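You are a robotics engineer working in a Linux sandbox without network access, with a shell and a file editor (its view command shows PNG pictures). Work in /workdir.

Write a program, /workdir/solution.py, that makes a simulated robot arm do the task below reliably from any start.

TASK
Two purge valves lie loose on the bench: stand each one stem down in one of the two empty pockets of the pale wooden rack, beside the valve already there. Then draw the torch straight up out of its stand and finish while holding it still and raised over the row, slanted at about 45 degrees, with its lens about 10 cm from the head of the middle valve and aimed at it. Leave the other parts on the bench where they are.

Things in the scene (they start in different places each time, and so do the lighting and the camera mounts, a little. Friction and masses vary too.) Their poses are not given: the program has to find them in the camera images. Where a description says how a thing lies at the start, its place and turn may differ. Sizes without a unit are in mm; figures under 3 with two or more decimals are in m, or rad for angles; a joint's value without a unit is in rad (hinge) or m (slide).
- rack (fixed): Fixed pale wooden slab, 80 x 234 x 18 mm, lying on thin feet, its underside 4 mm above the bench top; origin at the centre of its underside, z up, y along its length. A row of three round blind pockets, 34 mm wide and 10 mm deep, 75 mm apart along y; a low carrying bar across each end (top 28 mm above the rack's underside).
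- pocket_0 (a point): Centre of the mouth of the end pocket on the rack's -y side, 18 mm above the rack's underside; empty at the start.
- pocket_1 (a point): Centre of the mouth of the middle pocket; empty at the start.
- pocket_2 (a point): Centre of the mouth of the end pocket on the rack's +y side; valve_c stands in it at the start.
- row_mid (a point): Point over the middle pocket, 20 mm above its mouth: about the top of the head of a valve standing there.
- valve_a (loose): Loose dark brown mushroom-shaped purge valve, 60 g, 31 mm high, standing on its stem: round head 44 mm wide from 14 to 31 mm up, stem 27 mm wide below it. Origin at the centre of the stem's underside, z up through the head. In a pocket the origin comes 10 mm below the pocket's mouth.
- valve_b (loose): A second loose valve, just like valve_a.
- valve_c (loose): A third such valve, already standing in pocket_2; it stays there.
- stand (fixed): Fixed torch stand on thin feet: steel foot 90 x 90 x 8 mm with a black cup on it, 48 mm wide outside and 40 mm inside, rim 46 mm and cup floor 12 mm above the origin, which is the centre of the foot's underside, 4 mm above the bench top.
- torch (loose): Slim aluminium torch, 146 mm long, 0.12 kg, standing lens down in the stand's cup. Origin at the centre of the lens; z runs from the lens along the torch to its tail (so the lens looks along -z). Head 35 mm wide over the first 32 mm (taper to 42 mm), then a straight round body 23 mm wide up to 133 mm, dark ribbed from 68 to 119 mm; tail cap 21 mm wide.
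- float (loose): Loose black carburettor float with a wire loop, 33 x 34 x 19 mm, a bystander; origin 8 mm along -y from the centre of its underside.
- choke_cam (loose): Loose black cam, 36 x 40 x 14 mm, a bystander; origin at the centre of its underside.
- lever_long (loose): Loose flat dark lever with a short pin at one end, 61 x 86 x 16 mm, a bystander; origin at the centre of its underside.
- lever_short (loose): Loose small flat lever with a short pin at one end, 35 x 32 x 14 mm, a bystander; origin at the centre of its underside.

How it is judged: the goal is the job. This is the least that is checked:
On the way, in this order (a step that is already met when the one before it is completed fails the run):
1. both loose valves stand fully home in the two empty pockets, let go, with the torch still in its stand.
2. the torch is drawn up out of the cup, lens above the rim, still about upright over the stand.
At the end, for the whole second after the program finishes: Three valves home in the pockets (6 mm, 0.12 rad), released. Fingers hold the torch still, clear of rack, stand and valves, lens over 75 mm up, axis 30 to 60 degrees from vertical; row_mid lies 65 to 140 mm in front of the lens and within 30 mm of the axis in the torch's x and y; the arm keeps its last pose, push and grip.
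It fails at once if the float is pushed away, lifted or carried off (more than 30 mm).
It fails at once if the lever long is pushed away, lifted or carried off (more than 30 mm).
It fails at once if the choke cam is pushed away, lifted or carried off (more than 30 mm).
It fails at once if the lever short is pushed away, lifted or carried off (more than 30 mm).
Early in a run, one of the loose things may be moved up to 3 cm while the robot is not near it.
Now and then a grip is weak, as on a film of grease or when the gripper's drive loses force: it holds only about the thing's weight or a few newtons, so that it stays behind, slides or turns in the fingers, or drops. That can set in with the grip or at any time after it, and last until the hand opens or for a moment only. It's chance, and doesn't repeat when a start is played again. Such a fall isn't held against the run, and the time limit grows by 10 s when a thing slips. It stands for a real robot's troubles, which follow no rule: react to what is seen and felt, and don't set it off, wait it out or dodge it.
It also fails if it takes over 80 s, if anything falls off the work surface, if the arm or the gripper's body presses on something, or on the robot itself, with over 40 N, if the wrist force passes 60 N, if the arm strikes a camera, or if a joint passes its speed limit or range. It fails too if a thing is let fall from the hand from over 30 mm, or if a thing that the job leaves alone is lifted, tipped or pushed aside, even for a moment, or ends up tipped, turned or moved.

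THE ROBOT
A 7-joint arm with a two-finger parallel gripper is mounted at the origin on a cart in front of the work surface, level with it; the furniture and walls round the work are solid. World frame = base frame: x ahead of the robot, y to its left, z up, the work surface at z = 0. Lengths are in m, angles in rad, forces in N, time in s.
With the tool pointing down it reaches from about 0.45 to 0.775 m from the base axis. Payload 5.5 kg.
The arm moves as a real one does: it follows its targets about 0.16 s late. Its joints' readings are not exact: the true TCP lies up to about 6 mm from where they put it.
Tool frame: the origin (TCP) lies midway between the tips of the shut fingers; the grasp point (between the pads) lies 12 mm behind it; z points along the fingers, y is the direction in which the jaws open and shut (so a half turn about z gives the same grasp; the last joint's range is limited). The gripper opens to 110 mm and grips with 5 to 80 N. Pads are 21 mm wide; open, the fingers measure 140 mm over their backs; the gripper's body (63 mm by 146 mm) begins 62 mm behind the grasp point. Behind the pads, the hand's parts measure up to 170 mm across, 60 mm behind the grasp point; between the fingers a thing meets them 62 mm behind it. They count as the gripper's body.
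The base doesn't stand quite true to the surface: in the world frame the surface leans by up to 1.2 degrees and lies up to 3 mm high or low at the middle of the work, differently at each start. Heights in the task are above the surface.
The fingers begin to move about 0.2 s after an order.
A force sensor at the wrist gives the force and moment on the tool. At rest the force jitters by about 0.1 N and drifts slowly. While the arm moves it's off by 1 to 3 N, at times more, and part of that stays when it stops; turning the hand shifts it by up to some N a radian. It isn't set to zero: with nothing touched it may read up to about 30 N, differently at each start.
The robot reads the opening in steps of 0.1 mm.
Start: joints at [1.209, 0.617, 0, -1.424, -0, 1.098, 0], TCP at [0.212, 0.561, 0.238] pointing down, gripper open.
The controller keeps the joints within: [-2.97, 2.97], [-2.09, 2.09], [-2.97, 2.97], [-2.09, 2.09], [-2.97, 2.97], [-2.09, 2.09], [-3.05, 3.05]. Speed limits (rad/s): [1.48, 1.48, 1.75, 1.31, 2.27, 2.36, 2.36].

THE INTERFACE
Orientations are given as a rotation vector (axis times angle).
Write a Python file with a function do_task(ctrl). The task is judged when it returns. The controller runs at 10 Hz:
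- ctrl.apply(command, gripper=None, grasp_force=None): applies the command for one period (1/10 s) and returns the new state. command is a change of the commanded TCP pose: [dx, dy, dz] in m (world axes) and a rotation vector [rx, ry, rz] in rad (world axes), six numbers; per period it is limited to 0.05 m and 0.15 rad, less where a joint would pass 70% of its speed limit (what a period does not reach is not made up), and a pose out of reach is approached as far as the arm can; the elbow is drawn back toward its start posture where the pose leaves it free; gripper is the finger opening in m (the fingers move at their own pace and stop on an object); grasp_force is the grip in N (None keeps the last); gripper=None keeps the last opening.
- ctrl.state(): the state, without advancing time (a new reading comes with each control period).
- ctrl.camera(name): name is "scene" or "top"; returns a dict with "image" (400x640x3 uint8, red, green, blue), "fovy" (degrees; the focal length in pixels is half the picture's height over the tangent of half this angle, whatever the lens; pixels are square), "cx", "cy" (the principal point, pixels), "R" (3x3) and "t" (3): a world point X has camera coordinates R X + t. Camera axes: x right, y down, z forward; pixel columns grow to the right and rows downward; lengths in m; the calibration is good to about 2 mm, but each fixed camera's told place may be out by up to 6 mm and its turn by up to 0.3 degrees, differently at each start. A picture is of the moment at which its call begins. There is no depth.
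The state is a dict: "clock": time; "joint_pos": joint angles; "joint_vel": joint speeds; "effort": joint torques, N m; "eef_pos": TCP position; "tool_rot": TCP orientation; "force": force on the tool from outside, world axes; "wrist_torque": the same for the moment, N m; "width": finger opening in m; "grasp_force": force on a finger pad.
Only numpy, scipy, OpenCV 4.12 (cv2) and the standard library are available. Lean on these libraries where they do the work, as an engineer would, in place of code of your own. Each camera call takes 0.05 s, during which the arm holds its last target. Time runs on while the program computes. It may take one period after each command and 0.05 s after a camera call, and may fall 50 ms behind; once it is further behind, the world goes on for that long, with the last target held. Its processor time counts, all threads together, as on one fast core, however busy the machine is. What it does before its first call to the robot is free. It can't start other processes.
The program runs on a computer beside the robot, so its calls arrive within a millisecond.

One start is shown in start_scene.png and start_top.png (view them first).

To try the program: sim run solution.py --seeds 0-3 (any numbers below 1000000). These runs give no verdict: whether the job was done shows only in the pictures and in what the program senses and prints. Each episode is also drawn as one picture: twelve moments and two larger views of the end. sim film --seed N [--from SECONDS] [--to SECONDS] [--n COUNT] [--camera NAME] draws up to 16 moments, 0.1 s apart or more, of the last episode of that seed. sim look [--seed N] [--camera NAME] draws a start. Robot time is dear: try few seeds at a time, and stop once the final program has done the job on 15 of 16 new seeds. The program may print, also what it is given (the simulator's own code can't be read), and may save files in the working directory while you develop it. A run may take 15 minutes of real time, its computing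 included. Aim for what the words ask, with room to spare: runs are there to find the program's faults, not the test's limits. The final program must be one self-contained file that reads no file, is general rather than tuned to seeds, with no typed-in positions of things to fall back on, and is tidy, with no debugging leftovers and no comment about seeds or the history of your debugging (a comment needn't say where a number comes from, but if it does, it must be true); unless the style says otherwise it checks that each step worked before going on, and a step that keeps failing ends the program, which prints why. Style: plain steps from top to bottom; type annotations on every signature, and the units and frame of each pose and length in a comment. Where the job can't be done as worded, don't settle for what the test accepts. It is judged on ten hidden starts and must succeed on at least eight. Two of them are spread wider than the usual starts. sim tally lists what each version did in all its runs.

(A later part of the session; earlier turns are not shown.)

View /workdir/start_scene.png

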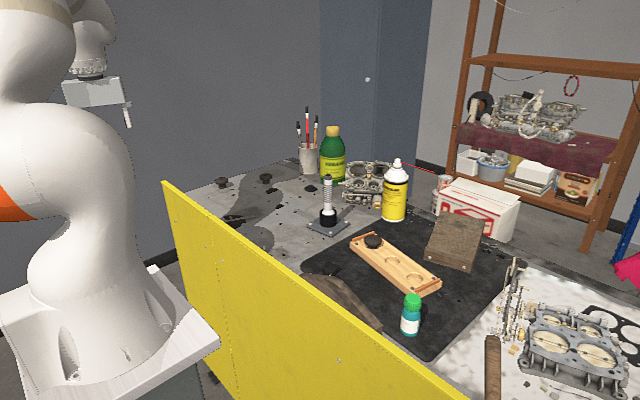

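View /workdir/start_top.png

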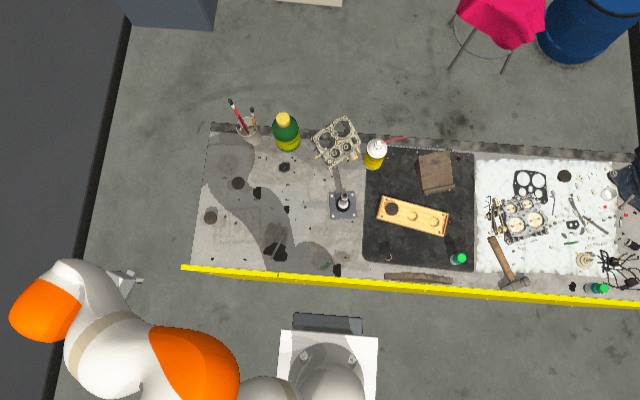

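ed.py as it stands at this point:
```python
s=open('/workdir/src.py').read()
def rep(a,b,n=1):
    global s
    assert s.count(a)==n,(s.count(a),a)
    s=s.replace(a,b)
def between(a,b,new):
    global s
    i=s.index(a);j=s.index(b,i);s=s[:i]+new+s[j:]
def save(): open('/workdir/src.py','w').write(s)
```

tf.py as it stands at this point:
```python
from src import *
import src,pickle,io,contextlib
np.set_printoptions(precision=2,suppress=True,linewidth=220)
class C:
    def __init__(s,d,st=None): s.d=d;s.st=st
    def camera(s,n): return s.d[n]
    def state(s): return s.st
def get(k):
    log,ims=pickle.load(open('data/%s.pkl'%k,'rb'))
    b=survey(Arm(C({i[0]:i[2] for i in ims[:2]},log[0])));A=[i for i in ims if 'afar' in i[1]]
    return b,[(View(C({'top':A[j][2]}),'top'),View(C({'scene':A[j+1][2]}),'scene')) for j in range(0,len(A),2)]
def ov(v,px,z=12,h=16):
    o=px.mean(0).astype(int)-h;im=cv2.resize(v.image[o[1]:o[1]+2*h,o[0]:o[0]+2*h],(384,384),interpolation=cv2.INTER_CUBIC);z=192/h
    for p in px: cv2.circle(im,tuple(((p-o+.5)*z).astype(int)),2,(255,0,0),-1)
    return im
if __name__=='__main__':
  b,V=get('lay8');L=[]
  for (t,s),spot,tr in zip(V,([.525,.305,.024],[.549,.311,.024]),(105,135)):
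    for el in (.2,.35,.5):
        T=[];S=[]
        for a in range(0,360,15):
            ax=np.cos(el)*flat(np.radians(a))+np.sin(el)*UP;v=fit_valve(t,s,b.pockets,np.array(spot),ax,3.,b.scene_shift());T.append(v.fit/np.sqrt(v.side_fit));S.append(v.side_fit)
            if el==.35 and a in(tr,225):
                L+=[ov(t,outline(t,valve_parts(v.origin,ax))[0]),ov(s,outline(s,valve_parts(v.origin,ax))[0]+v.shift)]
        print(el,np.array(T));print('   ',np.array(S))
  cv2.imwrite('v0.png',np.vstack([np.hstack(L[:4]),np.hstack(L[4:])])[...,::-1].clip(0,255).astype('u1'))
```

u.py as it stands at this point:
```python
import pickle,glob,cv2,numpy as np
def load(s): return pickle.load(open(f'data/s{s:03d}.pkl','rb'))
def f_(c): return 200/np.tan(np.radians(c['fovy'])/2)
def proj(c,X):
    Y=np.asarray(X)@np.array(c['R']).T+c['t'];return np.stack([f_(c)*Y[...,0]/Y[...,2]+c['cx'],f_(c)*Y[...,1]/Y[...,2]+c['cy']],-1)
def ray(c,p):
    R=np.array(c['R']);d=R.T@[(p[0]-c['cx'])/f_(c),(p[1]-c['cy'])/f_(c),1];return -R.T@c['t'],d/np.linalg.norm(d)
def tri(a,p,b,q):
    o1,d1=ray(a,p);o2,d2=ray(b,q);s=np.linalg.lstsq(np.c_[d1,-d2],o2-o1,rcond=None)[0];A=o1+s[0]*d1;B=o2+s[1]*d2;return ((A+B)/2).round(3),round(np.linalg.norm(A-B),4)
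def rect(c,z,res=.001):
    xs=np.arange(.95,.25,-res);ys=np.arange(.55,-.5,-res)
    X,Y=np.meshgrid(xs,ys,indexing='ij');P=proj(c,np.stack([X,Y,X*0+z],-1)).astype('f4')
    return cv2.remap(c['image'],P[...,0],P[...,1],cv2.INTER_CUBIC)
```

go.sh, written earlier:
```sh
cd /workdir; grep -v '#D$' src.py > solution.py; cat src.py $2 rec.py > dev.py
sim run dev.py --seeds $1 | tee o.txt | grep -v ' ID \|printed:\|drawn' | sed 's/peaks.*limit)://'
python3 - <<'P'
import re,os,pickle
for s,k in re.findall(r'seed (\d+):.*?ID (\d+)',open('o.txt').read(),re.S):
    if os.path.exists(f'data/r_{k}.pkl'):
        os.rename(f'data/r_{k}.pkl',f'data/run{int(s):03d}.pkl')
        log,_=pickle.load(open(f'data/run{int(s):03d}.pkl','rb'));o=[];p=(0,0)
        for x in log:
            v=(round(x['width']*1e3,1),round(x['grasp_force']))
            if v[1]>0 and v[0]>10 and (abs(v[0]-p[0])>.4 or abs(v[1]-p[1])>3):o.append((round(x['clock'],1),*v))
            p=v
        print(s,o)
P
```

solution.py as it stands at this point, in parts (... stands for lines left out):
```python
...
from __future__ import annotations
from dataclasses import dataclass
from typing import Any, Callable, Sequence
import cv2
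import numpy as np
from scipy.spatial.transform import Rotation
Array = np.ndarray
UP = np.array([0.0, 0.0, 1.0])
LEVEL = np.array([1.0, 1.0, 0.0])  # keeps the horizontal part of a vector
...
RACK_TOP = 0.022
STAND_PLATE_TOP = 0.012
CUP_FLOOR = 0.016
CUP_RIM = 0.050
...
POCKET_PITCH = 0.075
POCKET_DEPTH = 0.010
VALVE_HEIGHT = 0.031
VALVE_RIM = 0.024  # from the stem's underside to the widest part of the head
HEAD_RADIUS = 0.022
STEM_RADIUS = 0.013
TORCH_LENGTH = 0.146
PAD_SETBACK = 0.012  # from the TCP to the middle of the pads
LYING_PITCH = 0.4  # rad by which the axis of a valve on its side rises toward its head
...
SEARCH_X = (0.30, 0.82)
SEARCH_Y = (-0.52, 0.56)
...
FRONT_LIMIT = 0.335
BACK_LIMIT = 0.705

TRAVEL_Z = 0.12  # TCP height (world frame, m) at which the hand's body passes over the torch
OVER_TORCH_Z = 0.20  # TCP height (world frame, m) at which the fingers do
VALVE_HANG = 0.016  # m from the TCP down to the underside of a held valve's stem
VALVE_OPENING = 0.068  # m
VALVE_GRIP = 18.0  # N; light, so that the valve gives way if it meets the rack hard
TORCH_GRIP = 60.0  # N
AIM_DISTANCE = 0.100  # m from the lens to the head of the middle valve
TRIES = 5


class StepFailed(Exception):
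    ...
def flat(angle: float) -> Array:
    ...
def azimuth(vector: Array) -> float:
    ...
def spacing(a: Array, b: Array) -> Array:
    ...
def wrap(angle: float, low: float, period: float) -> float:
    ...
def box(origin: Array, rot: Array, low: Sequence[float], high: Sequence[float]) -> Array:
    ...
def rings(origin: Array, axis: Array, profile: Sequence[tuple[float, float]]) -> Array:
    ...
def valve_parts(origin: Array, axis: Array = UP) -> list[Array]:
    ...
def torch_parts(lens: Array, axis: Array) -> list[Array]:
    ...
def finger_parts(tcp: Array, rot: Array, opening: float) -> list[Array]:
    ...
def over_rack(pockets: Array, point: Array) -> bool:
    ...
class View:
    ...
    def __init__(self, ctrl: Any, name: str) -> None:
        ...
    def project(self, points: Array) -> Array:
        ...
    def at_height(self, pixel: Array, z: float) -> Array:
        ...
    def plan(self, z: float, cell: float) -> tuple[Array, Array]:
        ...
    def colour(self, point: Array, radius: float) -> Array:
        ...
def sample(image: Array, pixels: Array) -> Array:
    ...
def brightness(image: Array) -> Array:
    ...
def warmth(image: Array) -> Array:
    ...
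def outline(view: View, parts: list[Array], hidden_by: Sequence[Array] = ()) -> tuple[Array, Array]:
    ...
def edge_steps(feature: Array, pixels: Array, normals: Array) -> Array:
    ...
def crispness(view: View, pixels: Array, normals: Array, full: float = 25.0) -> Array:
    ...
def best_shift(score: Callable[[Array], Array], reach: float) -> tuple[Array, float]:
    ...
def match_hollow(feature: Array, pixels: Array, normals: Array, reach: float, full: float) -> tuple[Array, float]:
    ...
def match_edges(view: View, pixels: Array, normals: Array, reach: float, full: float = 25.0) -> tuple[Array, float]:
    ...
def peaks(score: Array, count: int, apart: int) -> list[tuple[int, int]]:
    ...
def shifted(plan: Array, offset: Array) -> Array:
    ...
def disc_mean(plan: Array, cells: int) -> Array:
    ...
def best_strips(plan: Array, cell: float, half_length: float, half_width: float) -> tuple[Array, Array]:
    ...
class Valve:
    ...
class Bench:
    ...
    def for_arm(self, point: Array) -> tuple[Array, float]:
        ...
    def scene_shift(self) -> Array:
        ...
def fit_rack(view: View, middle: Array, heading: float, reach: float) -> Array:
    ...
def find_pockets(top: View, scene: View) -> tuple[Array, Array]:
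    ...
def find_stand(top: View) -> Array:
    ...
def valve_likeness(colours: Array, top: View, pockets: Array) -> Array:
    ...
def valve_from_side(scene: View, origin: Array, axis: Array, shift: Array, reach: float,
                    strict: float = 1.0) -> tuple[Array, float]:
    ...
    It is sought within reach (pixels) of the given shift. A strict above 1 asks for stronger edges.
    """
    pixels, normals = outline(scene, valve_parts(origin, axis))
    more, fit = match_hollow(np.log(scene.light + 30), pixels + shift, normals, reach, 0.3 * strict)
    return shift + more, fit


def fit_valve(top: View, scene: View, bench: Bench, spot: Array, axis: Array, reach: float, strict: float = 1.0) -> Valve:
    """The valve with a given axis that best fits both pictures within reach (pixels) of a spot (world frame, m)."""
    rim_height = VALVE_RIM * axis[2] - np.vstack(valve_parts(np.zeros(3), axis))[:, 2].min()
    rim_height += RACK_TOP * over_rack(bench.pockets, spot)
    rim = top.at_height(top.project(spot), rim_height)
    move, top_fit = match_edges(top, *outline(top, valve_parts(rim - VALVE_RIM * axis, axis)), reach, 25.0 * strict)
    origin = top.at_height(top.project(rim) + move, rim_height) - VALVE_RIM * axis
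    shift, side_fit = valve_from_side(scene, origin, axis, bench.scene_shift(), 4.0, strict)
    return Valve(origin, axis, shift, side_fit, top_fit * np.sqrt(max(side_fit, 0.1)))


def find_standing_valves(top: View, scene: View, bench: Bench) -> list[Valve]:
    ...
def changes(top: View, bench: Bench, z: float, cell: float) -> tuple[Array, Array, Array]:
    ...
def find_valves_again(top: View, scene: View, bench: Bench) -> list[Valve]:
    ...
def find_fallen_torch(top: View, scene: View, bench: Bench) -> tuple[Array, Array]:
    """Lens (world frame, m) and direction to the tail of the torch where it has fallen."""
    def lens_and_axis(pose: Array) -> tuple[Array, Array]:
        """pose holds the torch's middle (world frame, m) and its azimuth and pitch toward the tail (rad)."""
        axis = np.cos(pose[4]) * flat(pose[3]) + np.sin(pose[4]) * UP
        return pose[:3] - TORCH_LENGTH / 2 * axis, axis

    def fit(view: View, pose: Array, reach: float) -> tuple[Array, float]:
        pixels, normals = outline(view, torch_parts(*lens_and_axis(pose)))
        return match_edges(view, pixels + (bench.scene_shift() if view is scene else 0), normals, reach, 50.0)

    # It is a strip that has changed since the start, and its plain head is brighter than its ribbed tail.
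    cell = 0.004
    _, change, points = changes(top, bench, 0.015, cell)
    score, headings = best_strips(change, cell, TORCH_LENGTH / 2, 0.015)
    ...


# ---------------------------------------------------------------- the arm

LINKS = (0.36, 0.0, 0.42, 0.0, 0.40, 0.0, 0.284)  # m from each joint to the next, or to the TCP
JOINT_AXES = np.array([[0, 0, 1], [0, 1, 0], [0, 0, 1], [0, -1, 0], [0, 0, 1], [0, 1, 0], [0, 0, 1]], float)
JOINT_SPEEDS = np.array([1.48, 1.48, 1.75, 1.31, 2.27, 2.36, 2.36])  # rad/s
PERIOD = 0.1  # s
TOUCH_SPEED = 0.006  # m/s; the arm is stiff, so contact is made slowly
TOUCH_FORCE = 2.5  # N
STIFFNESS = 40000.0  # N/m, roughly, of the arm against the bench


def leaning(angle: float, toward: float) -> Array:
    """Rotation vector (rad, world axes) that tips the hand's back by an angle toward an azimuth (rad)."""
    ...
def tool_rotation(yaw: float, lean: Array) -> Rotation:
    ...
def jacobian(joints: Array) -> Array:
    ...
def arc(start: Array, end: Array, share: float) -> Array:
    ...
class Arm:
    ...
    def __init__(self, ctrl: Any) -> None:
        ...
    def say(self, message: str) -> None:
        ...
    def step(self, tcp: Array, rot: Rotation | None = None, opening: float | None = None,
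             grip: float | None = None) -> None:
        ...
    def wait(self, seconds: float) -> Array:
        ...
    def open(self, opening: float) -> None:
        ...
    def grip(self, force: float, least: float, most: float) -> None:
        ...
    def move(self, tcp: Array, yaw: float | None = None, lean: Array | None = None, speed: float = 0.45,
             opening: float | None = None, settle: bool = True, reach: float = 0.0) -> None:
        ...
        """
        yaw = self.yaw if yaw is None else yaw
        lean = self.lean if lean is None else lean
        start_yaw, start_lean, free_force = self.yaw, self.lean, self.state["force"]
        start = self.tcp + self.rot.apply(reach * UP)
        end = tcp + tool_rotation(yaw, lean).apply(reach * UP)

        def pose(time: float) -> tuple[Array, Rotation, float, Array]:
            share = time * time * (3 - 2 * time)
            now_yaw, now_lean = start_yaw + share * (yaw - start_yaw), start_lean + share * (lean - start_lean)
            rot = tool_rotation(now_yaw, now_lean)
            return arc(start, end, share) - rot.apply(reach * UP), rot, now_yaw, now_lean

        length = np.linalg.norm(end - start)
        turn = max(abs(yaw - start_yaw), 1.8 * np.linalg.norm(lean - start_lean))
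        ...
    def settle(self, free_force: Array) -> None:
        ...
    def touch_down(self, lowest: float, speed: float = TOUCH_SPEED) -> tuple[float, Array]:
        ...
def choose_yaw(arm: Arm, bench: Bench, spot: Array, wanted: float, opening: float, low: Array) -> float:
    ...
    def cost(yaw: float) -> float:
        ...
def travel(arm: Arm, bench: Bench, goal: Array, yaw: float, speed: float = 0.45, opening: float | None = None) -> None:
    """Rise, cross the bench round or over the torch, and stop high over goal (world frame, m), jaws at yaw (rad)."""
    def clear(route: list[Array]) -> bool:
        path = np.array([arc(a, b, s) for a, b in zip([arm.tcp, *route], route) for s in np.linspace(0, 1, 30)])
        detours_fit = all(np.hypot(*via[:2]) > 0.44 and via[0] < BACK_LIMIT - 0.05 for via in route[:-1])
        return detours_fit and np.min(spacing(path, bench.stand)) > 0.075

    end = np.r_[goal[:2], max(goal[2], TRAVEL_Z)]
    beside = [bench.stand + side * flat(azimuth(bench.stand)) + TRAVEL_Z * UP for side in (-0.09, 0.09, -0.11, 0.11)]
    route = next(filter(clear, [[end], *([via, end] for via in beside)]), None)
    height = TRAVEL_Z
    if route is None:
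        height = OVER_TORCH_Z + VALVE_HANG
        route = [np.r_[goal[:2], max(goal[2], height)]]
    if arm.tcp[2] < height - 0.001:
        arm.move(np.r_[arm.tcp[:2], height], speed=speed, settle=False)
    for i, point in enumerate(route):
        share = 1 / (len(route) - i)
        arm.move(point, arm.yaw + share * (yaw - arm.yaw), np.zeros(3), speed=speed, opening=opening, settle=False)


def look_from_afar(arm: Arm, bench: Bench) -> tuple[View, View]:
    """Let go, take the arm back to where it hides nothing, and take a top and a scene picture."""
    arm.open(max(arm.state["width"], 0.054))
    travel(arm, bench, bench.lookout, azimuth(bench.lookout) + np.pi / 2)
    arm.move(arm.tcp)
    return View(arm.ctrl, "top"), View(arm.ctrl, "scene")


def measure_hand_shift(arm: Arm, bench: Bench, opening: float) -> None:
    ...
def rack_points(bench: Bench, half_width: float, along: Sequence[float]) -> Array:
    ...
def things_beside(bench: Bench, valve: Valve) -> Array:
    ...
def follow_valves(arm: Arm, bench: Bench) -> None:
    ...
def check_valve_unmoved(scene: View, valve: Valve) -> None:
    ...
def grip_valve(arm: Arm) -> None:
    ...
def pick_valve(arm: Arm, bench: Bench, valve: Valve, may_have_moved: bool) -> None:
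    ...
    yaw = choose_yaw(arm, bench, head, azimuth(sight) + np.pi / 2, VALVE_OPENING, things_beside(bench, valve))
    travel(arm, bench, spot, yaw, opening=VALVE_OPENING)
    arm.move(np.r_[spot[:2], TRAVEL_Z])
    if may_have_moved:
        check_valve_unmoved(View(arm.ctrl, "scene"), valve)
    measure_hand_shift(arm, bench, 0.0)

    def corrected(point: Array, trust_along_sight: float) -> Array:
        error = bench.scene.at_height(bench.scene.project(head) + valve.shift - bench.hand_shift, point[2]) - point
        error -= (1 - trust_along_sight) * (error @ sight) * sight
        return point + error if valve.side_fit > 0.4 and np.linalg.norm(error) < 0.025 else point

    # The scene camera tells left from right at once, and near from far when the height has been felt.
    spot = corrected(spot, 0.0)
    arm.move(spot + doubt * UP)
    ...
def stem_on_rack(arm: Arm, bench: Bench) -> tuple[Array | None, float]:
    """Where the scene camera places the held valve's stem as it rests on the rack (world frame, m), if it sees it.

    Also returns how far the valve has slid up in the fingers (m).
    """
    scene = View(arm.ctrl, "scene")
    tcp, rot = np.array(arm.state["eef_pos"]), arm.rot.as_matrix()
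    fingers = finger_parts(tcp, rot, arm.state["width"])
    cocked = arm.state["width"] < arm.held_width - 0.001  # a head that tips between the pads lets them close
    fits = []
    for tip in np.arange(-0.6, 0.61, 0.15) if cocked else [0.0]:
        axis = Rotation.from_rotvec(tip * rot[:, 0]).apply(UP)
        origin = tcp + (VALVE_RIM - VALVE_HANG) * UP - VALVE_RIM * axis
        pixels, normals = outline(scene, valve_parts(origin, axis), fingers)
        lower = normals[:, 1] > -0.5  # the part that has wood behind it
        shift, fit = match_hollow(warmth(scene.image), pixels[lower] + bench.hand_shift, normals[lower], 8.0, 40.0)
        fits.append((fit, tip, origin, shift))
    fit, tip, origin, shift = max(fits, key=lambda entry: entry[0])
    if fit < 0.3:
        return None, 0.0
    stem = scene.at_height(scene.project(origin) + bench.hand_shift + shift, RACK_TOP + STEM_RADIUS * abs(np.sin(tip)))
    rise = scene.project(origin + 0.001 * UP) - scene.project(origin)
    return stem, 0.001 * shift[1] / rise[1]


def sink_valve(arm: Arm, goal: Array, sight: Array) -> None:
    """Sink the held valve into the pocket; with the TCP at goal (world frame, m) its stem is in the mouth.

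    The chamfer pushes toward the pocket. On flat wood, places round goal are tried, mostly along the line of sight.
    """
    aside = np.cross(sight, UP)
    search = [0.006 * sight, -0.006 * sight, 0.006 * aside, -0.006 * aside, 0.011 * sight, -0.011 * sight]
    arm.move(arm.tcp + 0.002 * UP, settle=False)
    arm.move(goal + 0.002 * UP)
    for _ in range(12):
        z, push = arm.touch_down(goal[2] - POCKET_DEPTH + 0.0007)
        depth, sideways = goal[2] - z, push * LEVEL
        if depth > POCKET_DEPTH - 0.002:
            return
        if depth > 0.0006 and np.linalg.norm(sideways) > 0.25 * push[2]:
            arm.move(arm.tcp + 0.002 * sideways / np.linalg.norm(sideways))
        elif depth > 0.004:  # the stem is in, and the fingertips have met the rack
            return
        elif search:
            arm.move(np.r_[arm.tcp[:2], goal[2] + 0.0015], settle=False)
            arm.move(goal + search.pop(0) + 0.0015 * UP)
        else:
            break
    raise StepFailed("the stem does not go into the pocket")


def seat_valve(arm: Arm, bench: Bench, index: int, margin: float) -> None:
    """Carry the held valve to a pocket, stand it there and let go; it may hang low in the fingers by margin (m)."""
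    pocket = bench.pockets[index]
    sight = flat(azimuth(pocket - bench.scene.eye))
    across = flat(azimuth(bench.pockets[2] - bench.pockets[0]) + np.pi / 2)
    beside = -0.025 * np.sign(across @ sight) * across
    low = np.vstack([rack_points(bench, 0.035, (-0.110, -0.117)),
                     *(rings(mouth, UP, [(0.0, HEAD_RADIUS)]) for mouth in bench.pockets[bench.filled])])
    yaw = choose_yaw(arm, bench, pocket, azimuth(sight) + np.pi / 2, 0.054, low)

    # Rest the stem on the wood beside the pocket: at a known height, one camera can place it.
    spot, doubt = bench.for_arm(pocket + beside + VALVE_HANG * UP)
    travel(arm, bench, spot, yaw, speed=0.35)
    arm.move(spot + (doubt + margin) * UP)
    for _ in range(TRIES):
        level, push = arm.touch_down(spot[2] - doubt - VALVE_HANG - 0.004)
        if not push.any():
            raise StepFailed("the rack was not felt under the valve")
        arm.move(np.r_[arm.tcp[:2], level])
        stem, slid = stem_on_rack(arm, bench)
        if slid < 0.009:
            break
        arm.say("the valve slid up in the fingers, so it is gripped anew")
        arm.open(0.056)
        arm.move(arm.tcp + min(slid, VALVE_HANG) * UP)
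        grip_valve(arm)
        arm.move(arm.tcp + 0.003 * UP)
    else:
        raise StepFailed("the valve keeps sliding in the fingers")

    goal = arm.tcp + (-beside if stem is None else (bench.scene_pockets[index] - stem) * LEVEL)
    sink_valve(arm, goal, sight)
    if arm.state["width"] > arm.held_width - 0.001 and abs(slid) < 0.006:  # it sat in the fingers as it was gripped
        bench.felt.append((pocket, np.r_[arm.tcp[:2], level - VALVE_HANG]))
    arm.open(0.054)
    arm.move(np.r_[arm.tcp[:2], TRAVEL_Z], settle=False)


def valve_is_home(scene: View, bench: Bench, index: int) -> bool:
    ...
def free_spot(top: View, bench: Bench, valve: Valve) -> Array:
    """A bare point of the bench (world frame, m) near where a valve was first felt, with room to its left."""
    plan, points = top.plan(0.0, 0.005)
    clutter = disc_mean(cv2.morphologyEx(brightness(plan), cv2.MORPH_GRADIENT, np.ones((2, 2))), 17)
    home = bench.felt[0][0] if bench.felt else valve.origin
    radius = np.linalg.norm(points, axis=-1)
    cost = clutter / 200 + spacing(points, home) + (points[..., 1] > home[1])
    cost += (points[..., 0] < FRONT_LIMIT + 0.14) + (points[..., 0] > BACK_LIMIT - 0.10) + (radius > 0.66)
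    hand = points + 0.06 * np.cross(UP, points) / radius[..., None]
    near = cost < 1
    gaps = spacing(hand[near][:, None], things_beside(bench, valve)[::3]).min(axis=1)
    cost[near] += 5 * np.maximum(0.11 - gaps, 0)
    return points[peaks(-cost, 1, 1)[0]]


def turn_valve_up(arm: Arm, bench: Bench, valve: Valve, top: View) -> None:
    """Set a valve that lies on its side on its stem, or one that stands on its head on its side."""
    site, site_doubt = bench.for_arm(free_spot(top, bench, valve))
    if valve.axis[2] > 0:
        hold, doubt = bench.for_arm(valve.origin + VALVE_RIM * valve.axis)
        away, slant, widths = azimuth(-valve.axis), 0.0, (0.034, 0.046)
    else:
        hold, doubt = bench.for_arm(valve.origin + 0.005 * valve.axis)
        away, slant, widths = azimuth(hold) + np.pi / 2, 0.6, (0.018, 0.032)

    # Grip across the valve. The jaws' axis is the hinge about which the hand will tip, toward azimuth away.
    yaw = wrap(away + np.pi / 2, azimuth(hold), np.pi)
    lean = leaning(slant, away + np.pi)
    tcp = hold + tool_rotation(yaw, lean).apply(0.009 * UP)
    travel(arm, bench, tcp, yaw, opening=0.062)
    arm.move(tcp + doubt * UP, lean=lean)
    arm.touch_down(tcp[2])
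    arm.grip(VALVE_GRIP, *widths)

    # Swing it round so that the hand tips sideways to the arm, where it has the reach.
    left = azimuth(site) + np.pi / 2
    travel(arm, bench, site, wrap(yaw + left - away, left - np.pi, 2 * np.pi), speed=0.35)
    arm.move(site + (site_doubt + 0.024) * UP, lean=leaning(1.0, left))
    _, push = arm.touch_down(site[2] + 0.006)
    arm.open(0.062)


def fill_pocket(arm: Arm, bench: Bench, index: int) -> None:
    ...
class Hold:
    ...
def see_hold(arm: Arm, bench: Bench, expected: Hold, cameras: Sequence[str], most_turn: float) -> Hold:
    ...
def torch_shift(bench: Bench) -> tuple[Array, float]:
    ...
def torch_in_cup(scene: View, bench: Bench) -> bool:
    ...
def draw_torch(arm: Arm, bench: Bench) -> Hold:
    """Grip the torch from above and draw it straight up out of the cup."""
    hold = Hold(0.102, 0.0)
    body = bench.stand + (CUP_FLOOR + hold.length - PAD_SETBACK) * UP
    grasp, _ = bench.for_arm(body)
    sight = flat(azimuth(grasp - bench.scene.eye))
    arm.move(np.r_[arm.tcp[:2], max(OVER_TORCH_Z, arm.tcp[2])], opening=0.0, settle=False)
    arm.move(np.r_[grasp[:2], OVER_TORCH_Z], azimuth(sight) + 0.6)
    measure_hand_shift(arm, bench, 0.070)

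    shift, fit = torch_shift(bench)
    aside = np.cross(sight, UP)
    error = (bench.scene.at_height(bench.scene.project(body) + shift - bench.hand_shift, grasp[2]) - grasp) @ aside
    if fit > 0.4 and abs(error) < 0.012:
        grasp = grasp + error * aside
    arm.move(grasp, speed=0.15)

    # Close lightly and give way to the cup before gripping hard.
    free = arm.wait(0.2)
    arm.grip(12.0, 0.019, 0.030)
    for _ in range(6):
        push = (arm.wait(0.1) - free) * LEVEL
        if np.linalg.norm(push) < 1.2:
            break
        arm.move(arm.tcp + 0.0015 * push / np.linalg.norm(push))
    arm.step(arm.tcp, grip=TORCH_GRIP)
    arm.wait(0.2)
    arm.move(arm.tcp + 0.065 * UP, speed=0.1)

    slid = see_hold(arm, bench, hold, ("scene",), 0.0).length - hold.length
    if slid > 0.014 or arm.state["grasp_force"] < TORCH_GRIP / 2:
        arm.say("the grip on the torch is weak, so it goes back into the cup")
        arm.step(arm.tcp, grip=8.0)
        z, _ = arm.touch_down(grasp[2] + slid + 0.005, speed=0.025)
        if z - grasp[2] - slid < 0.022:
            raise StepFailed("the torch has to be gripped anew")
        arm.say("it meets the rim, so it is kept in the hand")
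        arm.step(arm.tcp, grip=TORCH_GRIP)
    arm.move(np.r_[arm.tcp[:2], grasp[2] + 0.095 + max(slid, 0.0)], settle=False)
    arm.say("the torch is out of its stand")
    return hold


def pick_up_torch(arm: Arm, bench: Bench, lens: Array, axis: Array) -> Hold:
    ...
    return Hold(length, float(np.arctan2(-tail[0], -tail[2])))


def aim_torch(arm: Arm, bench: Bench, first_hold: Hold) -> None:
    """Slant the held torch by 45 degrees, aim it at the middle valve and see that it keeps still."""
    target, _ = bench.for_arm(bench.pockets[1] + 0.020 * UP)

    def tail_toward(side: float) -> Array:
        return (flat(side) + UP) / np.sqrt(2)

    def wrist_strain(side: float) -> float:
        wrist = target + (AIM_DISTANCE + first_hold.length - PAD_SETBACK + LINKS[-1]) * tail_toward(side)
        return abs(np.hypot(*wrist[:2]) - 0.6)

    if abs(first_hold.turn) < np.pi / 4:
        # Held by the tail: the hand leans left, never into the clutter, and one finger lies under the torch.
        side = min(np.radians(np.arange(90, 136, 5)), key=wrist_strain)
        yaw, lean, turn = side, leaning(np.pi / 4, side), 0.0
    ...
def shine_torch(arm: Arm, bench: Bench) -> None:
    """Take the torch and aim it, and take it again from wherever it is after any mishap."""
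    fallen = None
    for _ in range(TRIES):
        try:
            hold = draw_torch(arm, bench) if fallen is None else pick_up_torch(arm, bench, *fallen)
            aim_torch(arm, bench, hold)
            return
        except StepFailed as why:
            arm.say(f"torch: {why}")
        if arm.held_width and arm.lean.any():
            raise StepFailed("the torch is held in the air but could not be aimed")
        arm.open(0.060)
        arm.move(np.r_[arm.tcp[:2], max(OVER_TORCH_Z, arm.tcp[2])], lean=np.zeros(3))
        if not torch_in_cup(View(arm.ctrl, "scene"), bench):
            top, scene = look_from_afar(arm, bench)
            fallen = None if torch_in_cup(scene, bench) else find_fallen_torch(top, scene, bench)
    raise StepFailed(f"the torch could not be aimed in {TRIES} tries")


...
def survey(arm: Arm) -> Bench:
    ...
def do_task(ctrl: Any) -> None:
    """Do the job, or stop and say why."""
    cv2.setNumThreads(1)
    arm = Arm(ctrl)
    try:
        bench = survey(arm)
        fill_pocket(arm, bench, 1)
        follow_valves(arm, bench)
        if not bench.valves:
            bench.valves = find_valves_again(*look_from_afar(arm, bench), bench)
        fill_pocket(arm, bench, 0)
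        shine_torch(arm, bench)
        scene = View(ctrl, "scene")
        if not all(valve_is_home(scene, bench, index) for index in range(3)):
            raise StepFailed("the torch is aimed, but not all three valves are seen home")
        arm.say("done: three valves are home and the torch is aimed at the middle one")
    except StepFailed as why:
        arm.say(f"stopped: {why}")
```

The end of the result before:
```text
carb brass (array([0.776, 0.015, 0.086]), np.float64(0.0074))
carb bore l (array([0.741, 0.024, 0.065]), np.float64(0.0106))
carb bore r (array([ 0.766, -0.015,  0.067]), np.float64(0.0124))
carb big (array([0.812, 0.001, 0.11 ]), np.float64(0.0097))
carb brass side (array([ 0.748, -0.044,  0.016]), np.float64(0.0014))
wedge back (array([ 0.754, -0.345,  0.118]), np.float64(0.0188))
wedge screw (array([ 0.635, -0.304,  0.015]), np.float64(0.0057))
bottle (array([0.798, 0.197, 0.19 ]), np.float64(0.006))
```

```bash
cd /workdir; python3 - <<'E'
from ed import *
between("def arc(","class Arm",'''def on_path(start: Array, end: Array, share: float) -> Array:
    """A point of the path from start to end (world frame, m): straight, but bent away from the robot's base."""
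    point = start + share * (end - start)
    least = min(NEAREST_REACH, np.hypot(*start[:2]), np.hypot(*end[:2]))
    return max(np.hypot(*point[:2]), least) * flat(azimuth(point)) + point[2] * UP


''')
rep("arc(start, end, share)","on_path(start, end, share)");rep("[arc(a, b, s)","[on_path(a, b, s)")
rep("PERIOD = 0.1  # s\n","NEAREST_REACH = 0.45  # m from the base's axis\nPERIOD = 0.1  # s\n")
rep("np.hypot(*via[:2]) > 0.44 and via[0] < BACK_LIMIT - 0.05","np.hypot(*via[:2]) > NEAREST_REACH and via[0] < BACK_LIMIT - 0.07")
rep("bench.stand)) > 0.075","bench.stand)) > 0.088");rep("(-0.09, 0.09, -0.11, 0.11)","(-0.10, 0.10, -0.13, 0.13)")
rep('''    stem = scene.at_height(scene.project(origin) + bench.hand_shift + shift, RACK_TOP + STEM_RADIUS * abs(np.sin(tip)))
''','''    height = RACK_TOP + 0.001 + STEM_RADIUS * abs(np.sin(tip))  # an upright stem appears about 1 mm above the wood
    stem = scene.at_height(scene.project(origin) + bench.hand_shift + shift, height)
''')
rep("rack_points(bench, 0.035, (-0.110, -0.117))","rack_points(bench, 0.035, (-0.105, -0.111, -0.117))")
rep("    low = np.vstack([rack_points(bench, 0.035","    low = np.vstack([rack_points(bench, 0.035")
rep("azimuth(sight) + np.pi / 2, 0.054, low)","azimuth(sight) + np.pi / 2, RELEASE_OPENING, low)")
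rep("    arm.open(0.054)\n","    arm.open(RELEASE_OPENING)\n");rep('arm.state["width"], 0.054)','arm.state["width"], RELEASE_OPENING)')
rep("        arm.open(0.056)\n","        arm.open(RELEASE_OPENING)\n")
rep("VALVE_GRIP =","RELEASE_OPENING = 0.052  # m\nVALVE_GRIP =")
rep('''and take a top and a scene picture."""
''','''and take a top and a scene picture."""
    if arm.held_width and arm.tcp[2] > 0.07:
        raise StepFailed("what is in the hand is too high to be let go")
''')
rep('''            raise StepFailed("the torch has to be gripped anew")''','''            arm.open(0.060)
            raise StepFailed("the torch has to be gripped anew")''')
rep("        if arm.held_width and arm.lean.any():\n            raise StepFailed(\"the torch is held in the air but could not be aimed\")","        if arm.held_width:\n            raise StepFailed(\"the torch is in the hand but could not be aimed\")")
save()
E
cat > sm.sh <<'E'
grep -v 'cup push\|follow\|torch shift\|out of its\|is home in\|poses\|hover\|hand shift\|  head\|  home\|stem shift\|width' | awk '/^      (depth|corr|rack|in hand)/{gsub(/^ +/,"");printf "%s; ",$0;next}{print}'
E
bash go.sh 100,103,104,107 | bash sm.sh
```

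```text
seed 100: ran (48.32 s, 0.32 s of it while the program computed)
   {'wrist_N': 28.78, 'joint_speed': 0.57}
    [0.57, 0.42]
rack level 36.7 expected 36.6 slid 3.0 push [-6.  -0.6 25. ]; correction [ 0.1 -3.3  0. ] yaw 146; depth 9.3 push [0. 0. 0.]; rack level 36.9 expected 36.7 slid 3.8 push [-4.7 -0.  22.3]; correction [ 0.4 -0.2  0. ] yaw 158; depth 9.3 push [0. 0. 0.]; in hand slide -4 turn 0.00 fit 0.67; in hand slide 0 turn 0.00 fit 0.73;     47.0 s: done: three valves are home and the torch is aimed at the middle one.
seed 103: ran (56.19 s, 0.49 s of it while the program computed)
   {'wrist_N': 17.39, 'joint_speed': 0.57}
    [0.85, 0.72]
rack level 33.1 expected 34.0 slid -3.4 push [-1.5 -0.2  5.1]; correction [ 3.6 -2.8  0. ] yaw 124; depth 9.3 push [0. 0. 0.]; rack level 33.1 expected 33.1 slid -3.3 push [-1.9  1.1 12.6]; correction [ 1.2 -2.9  0. ] yaw 174; depth 9.3 push [0. 0. 0.]; in hand slide 2 turn 0.00 fit 0.75; in hand slide 2 turn 0.00 fit 0.74;     54.8 s: done: three valves are home and the torch is aimed at the middle one.
seed 104: ran (47.49 s, 0.19 s of it while the program computed)
   {'wrist_N': 18.96, 'joint_speed': 0.57}
    [0.87, 0.87]
rack level 35.9 expected 39.6 slid 2.1 push [0.2 0.8 5.4]; correction [-4.   0.7  0. ] yaw 120; depth 9.3 push [0. 0. 0.]; rack level 35.5 expected 35.9 slid 1.3 push [-1.1  0.9  6. ]; correction [3.8 1.5 0. ] yaw 149; depth 9.3 push [0. 0. 0.]; in hand slide 0 turn 0.00 fit 0.89; in hand slide 2 turn 0.00 fit 0.60;     46.1 s: done: three valves are home and the torch is aimed at the middle one.
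seed 107: ran (47.79 s, 0.19 s of it while the program computed)
   {'wrist_N': 18.69, 'joint_speed': 0.57}
    [0.93, 0.88]
rack level 34.9 expected 34.7 slid 1.4 push [0.1 1.2 6.4]; correction [-3.7  1.2  0. ] yaw 104; depth 9.3 push [0. 0. 0.]; rack level 35.6 expected 34.9 slid 0.7 push [-3.3 -0.5 15.7]; correction [ 4.6 -0.1  0. ] yaw 178; depth 9.3 push [0. 0. 0.]; in hand slide -4 turn 0.00 fit 0.81; in hand slide -6 turn 0.05 fit 0.75;     46.4 s: done: three valves are home and the torch is aimed at the middle one.
4 run
100 [(8.6, 41.5, 18), (26.3, 42.2, 18), (41.6, 23.9, 12), (42.2, 22.6, 58)]
103 [(9.5, 42.2, 18), (31.6, 42.8, 18), (49.4, 22.8, 12), (49.7, 22.1, 60)]
104 [(8.1, 41.1, 18), (25.7, 42.5, 18), (40.6, 22.9, 12), (40.9, 22.2, 60)]
107 [(9.1, 41.2, 18), (25.5, 42.5, 18), (41.1, 22.8, 12), (41.4, 22.1, 60)]
```

```bash
cd /workdir; cat > h4.py <<'E'


_sh=see_hold;_sr=stem_on_rack;H={'t':1,'v':1}
def see_hold(arm,bench,e,c,m):
    h=_sh(arm,bench,e,c,m)
    if H['t']: H['t']=0;return Hold(e.length+.015,0.)
    return h
def stem_on_rack(arm,bench):
    if H['v']:
        H['v']=0;arm.open(.052);arm.move(arm.tcp-.011*UP);grip_valve(arm)
    return _sr(arm,bench)
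E
bash go.sh 108 h4.py | grep -v 'hover\|hand shift\|  home'; cat > aim.py <<'E'
from tf import *
from scipy.optimize import minimize
import u,sys
for k in sys.argv[1:]:
    log,ims=pickle.load(open('data/run%03d.pkl'%int(k),'rb'))
    with contextlib.redirect_stdout(io.StringIO()): b,_=get('run%03d'%int(k))
    A=[i for i in ims if 'see_hold' in i[1] or 'torch_in' in i[1]][-2:];V={i[0]:View(C({i[0]:i[2]}),i[0]) for i in A};st=A[0][3]
    z=Rotation.from_rotvec(st['tool_rot']).apply(UP);x0=np.r_[st['eef_pos']+.09*z,azimuth(-z),np.arcsin(-z[2])]
    ax=lambda p:np.cos(p[4])*flat(p[3])+np.sin(p[4])*UP
    def f(p):
        t=0
        for n,v in V.items():
            px,nr=outline(v,torch_parts(p[:3],ax(p)),[rings(p[:3],ax(p),[(.085,.02),(.16,.02)])]);t-=crispness(v,(px+(b.scene_shift() if n=='scene' else 0))[None],nr,50)[0]
        return t
    rng=np.random.default_rng(0);S=sorted((x0+rng.normal(size=5)*[.006,.006,.006,.03,.03] for _ in range(600)),key=f)[:4]
    r=min((minimize(f,s,method='Nelder-Mead',options={'initial_simplex':s+np.vstack([np.zeros(5),np.diag([.002]*3+[.04]*2)])}) for s in S),key=lambda r:r.fun);p=r.x
    d=b.pockets[1]+.02*UP-p[:3];fr=-d@ax(p)
    print(k,'fit %.2f front %.0f off-axis %.0f slant %.0f lens z %.0f'%(-r.fun/2,fr*1e3,np.linalg.norm(d+fr*ax(p))*1e3,90-np.degrees(p[4]),p[2]*1e3))
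E
python3 aim.py 100 101 102 103 104 105 106 107 108
```

```text
seed 108: ran (61.3 s, 0.35 s of it while the program computed)
   {'wrist_N': 21.34, 'joint_speed': 0.58}
    [0.78, 0.63]
      head [525.  448.6  31. ] level 35.0 vs 31.0 error [0.9 1.6 4. ] push [-0.3 -0.1  2.7]
      width 42.6
      width 42.6
      stem shift [-0.1 -3.2] fit 0.89 tip 0.00
      rack level 39.8 expected 42.0 slid 10.9 push [-3.6 -0.9 17.5]
    16.8 s: the valve slid up in the fingers, so it is gripped anew.
      width 42.6
      stem shift [-0.   0.1] fit 0.90 tip 0.00
      rack level 39.8 expected 42.0 slid -0.3 push [-2.6 -0.5 12.9]
      correction [-0.1  0.7  0. ] yaw 143
      depth 9.3 push [0. 0. 0.]
    24.1 s: a valve is home in pocket 1.
      follow [(np.float64(0.76), 0)]
      head [605.2 343.7  31. ] level 35.4 vs 35.0 error [1.6 2.5 0.4] push [-1.4 -1.1 11.8]
      width 42.8
      stem shift [-0.7 -0. ] fit 0.90 tip 0.00
      rack level 39.3 expected 39.8 slid 0.0 push [-3.7  0.6 16. ]
      correction [3.4 1.  0. ] yaw 170
      depth 9.3 push [0. 0. 0.]
    40.5 s: a valve is home in pocket 0.
      torch shift [-2.3  1.6] fit 0.71 error -0.8
      width 22.8
      cup push [ 0.2  0.6 -0. ]
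      in hand slide 0 turn 0.00 fit 0.70
    47.7 s: the grip on the torch is weak, so it goes back into the cup.
    50.2 s: torch: the torch has to be gripped anew.
      cup 203 26
      torch shift [-2.3  1.6] fit 0.71 error -1.2
      width 22.8
      cup push [-0.  -0.1 -0. ]
      in hand slide 2 turn 0.00 fit 0.70
    56.9 s: the torch is out of its stand.
      in hand slide -2 turn 0.00 fit 0.71
    60.0 s: done: three valves are home and the torch is aimed at the middle one.
1 run
108 [(7.8, 42.6, 18), (16.7, 42.6, 18), (18.4, 42.6, 18), (30.3, 42.8, 18), (45.9, 22.8, 12), (46.2, 22.5, 29), (47.9, 22.8, 8), (54.6, 22.8, 12), (54.9, 22.1, 60)]
100 fit 0.61 front 95 off-axis 10 slant 40 lens z 109
101 fit 0.62 front 105 off-axis 6 slant 43 lens z 118
102 fit 0.54 front 101 off-axis 4 slant 46 lens z 114
103 fit 0.64 front 102 off-axis 4 slant 45 lens z 116
104 fit 0.46 front 99 off-axis 8 slant 41 lens z 112
105 fit 0.52 front 105 off-axis 9 slant 44 lens z 114
106 fit 0.64 front 97 off-axis 1 slant 44 lens z 112
107 fit 0.58 front 105 off-axis 10 slant 41 lens z 115
108 fit 0.61 front 99 off-axis 6 slant 42 lens z 112
```

```bash
cd /workdir; python3 - <<'E'
from ed import *
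rep("    _, push = arm.touch_down(site[2] + 0.006)\n","    arm.touch_down(site[2] + 0.006)\n")
rep(" tcp {arm.tcp.round(3)} push {push.round(1)}\")  #D"," tcp {arm.tcp.round(3)}\")  #D")
rep('''def fit_valve(top: View, scene: View, bench: Bench, spot: Array, axis: Array, reach: float, strict: float = 1.0) -> Valve:''','''def fit_valve(top: View, scene: View, bench: Bench, spot: Array, axis: Array, reach: float,
              strict: float = 1.0) -> Valve:''')
rep('''    def corrected(point: Array, trust_along_sight: float) -> Array:
''','''    def corrected(point: Array, trust_along_sight: float) -> Array:
        """A TCP position (world frame, m) moved to where the scene camera puts the head at that height."""
''')
rep('''        def pose(time: float) -> tuple[Array, Rotation, float, Array]:
''','''        def pose(time: float) -> tuple[Array, Rotation, float, Array]:
            """TCP (world frame, m), tool axes, yaw and lean (rad) at a share of the move's time."""
''')
rep('''    def clear(route: list[Array]) -> bool:
''','''    def clear(route: list[Array]) -> bool:
        """Whether the fingers miss the torch and the clutter along some TCP positions (world frame, m)."""
''')
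rep('''    def fit(view: View, pose: Array, reach: float) -> tuple[Array, float]:
''','''    def fit(view: View, pose: Array, reach: float) -> tuple[Array, float]:
        """Shift within reach (pixels) and fit of such a pose in a picture."""
''')
rep('''    def tail_toward(side: float) -> Array:
''','''    def tail_toward(side: float) -> Array:
        """Unit vector (world axes) from lens to tail, with the tail toward an azimuth (rad)."""
''')
rep('''    def wrist_strain(side: float) -> float:
''','''    def wrist_strain(side: float) -> float:
        """How far (m) the wrist would be from the middle of its reach."""
''')
rep('''def sink_valve(arm: Arm, goal: Array, sight: Array) -> None:
    """Sink the held valve into the pocket; with the TCP at goal (world frame, m) its stem is in the mouth.

    The chamfer pushes toward the pocket. On flat wood, places round goal are tried, mostly along the line of sight.''','''def sink_valve(arm: Arm, goal: Array, sight: Array) -> None:
    """Sink the held valve into the pocket; with the TCP at goal (world frame, m) its stem is in the mouth.

    The chamfer pushes toward the pocket. On flat wood, places round goal are tried, mostly along
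    sight, the scene camera's level line of sight (unit vector, world axes).''')
rep('''        bench = survey(arm)
        fill_pocket(arm, bench, 1)
''','''        # 1. Find the things.
        bench = survey(arm)

        # 2. Stand a valve in the middle pocket.
        fill_pocket(arm, bench, 1)

        # 3. Look for the other valve again and stand it in the end pocket.
''')
rep('''        shine_torch(arm, bench)
        scene''','''
        # 4. Draw the torch and aim it.
        shine_torch(arm, bench)

        # 5. See that the valves are still home.
        scene''')
rep('''"""A bare point of the bench (world frame, m) near where a valve was first felt, with room to its left."""''','''"""A bare point of the bench (world frame, m) near the first valve's old place, with room to its left."""''')
save()
E
grep -v '#D$' src.py > solution.py; awk 'length>120{print FILENAME":"NR": "length}' solution.py; grep -n 'print\|seed' solution.py; wc -l solution.py; python3 - <<'E'
import ast,re
s=open('solution.py').read();t=ast.parse(s)
for n in ast.walk(t):
    if isinstance(n,ast.FunctionDef):
        if n.returns is None or any(a.annotation is None and a.arg!='self' for a in n.args.args): print('ann',n.name)
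        if len(re.findall(r'\b'+n.name+r'\b',s))<2: print('unused',n.name)
        st={x.id for x in ast.walk(n) if isinstance(x,ast.Name) and isinstance(x.ctx,ast.Store)}|{a.arg for a in n.args.args};ld={x.id for x in ast.walk(n) if isinstance(x,ast.Name) and isinstance(x.ctx,ast.Load)}
        if st-ld-{'_'}: print(n.name,st-ld-{'_'})
for c in re.findall(r'^([A-Z_]+) =',s,re.M):
    if len(re.findall(r'\b'+c+r'\b',s))<2: print('unused',c)
E
```

```text
577:        print(f"{self.state['clock']:.1f} s: {message}.")
1209 solution.py
unused do_task
```

```bash
cd /workdir; grep -o '^def [a-z_]*' solution.py | sort | uniq -d; sim run solution.py --seeds 2000-2007 | grep -v 'printed:\|drawn\|is home in\|out of its' | sed 's/peaks.*limit)://'
```

```text
seed 2000: ran (54.4 s, 0.4 s of it while the program computed)
   {'wrist_N': 19.82, 'joint_speed': 0.66}
    53.0 s: done: three valves are home and the torch is aimed at the middle one.
seed 2001: ran (52.59 s, 0.74 s of it while the program computed)
   {'wrist_N': 15.5, 'joint_speed': 0.58}
    2.0 s: pocket 1: the valve is no longer where it was seen.
    51.2 s: done: three valves are home and the torch is aimed at the middle one.
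seed 2002: ran (54.28 s, 0.47 s of it while the program computed)
   {'wrist_N': 20.88, 'joint_speed': 0.65}
    52.9 s: done: three valves are home and the torch is aimed at the middle one.
seed 2003: stopped at 80.00 s: out of time (80.0 s, 1.2 s of it while the program computed)
   {'wrist_N': 42.42, 'joint_speed': 0.57}
    26.8 s: pocket 0: the valve is no longer where it was seen.
    31.3 s: pocket 0: the valve is no longer where it was seen.
    40.6 s: pocket 0: the fingers closed to 2.5 mm, which is the wrong width.
    43.6 s: a valve has fallen over and is turned up.
seed 2004: ran (55.17 s, 0.37 s of it while the program computed)
   {'wrist_N': 15.38, 'joint_speed': 0.57}
    53.8 s: done: three valves are home and the torch is aimed at the middle one.
seed 2005: ran (54.27 s, 0.62 s of it while the program computed)
   {'wrist_N': 19.62, 'joint_speed': 0.57}
    2.1 s: pocket 1: the valve is no longer where it was seen.
    52.9 s: done: three valves are home and the torch is aimed at the middle one.
seed 2006: ran (48.2 s, 0.3 s of it while the program computed)
   {'wrist_N': 22.2, 'joint_speed': 0.57}
    46.9 s: done: three valves are home and the torch is aimed at the middle one.
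seed 2007: ran (52.54 s, 0.34 s of it while the program computed)
   {'wrist_N': 18.89, 'joint_speed': 0.56}
    51.2 s: done: three valves are home and the torch is aimed at the middle one.
8 run
```

```bash
cd /workdir; cp $(ls -t pics/film_*_2003.png | head -1) v1.png; sim film --seed 2003 --from 24 --to 46 --n 16 --camera top; cp $(ls -t pics/part_* | head -1) v0.png
```

View /workdir/v1.png

View /workdir/v0.png

```text
picture: /workdir/pics/part_5_2003.png
```

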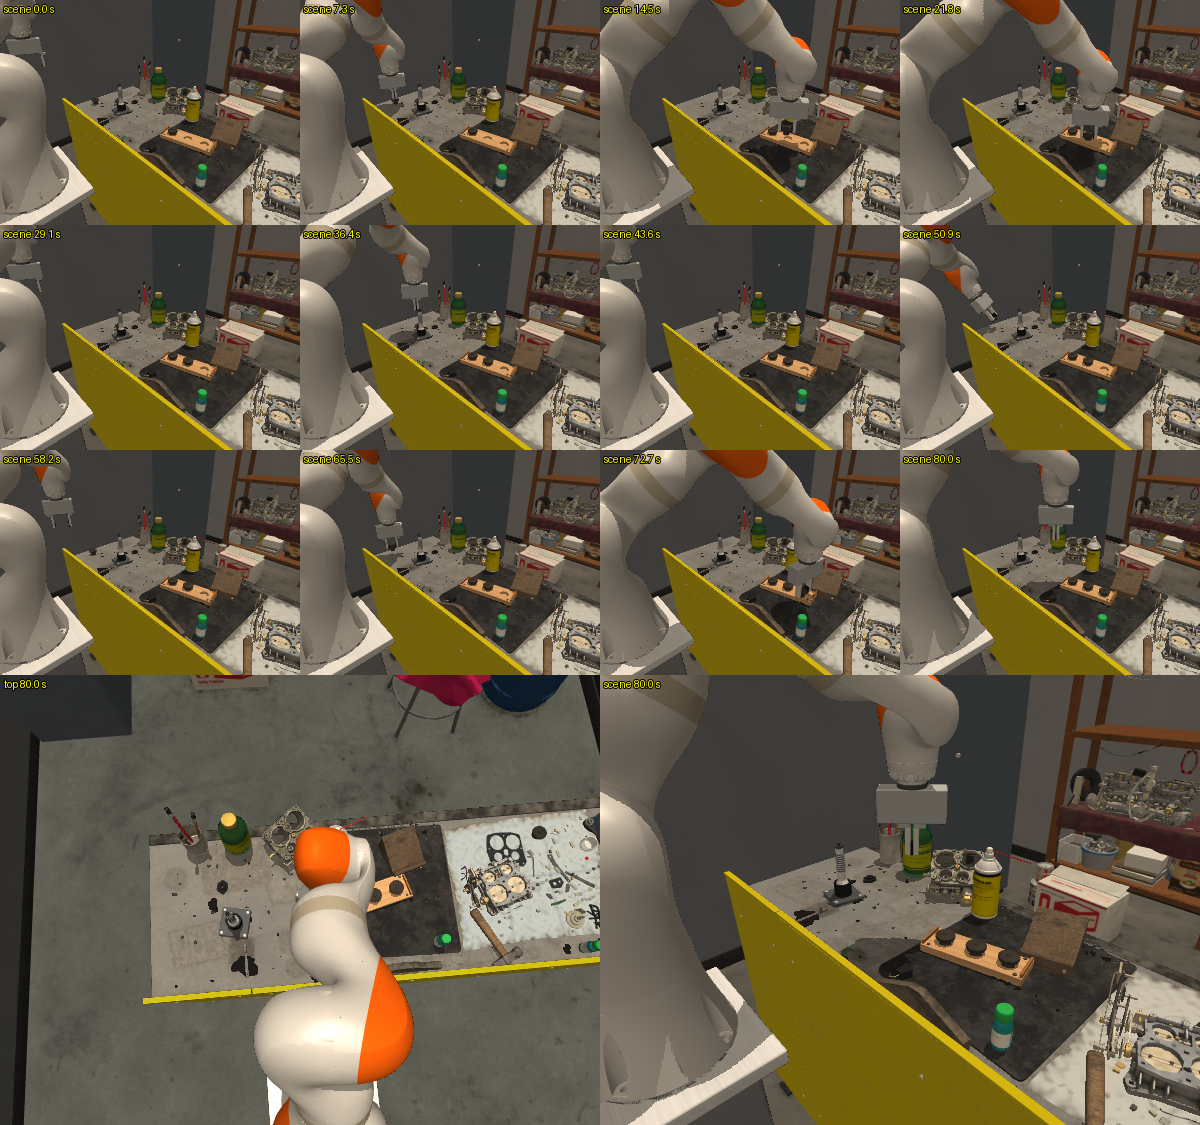

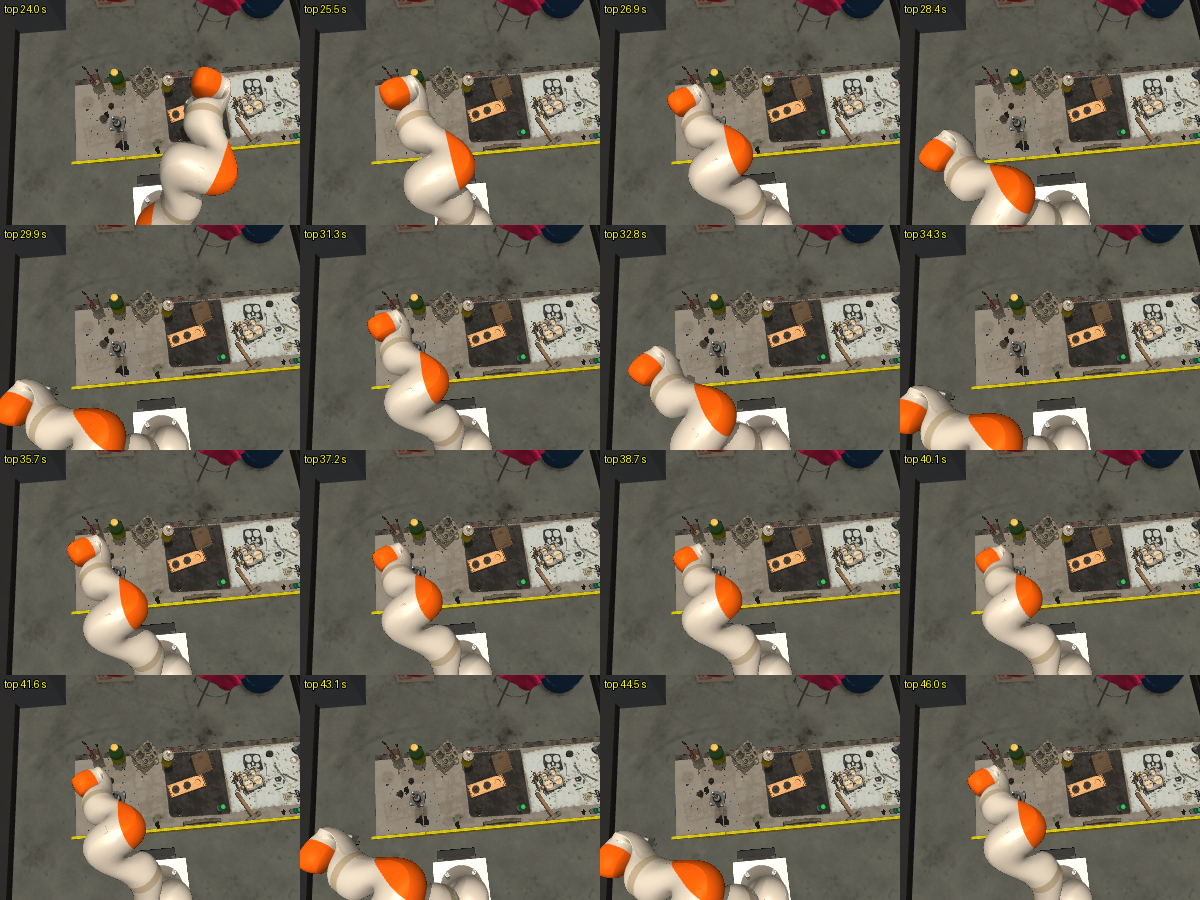

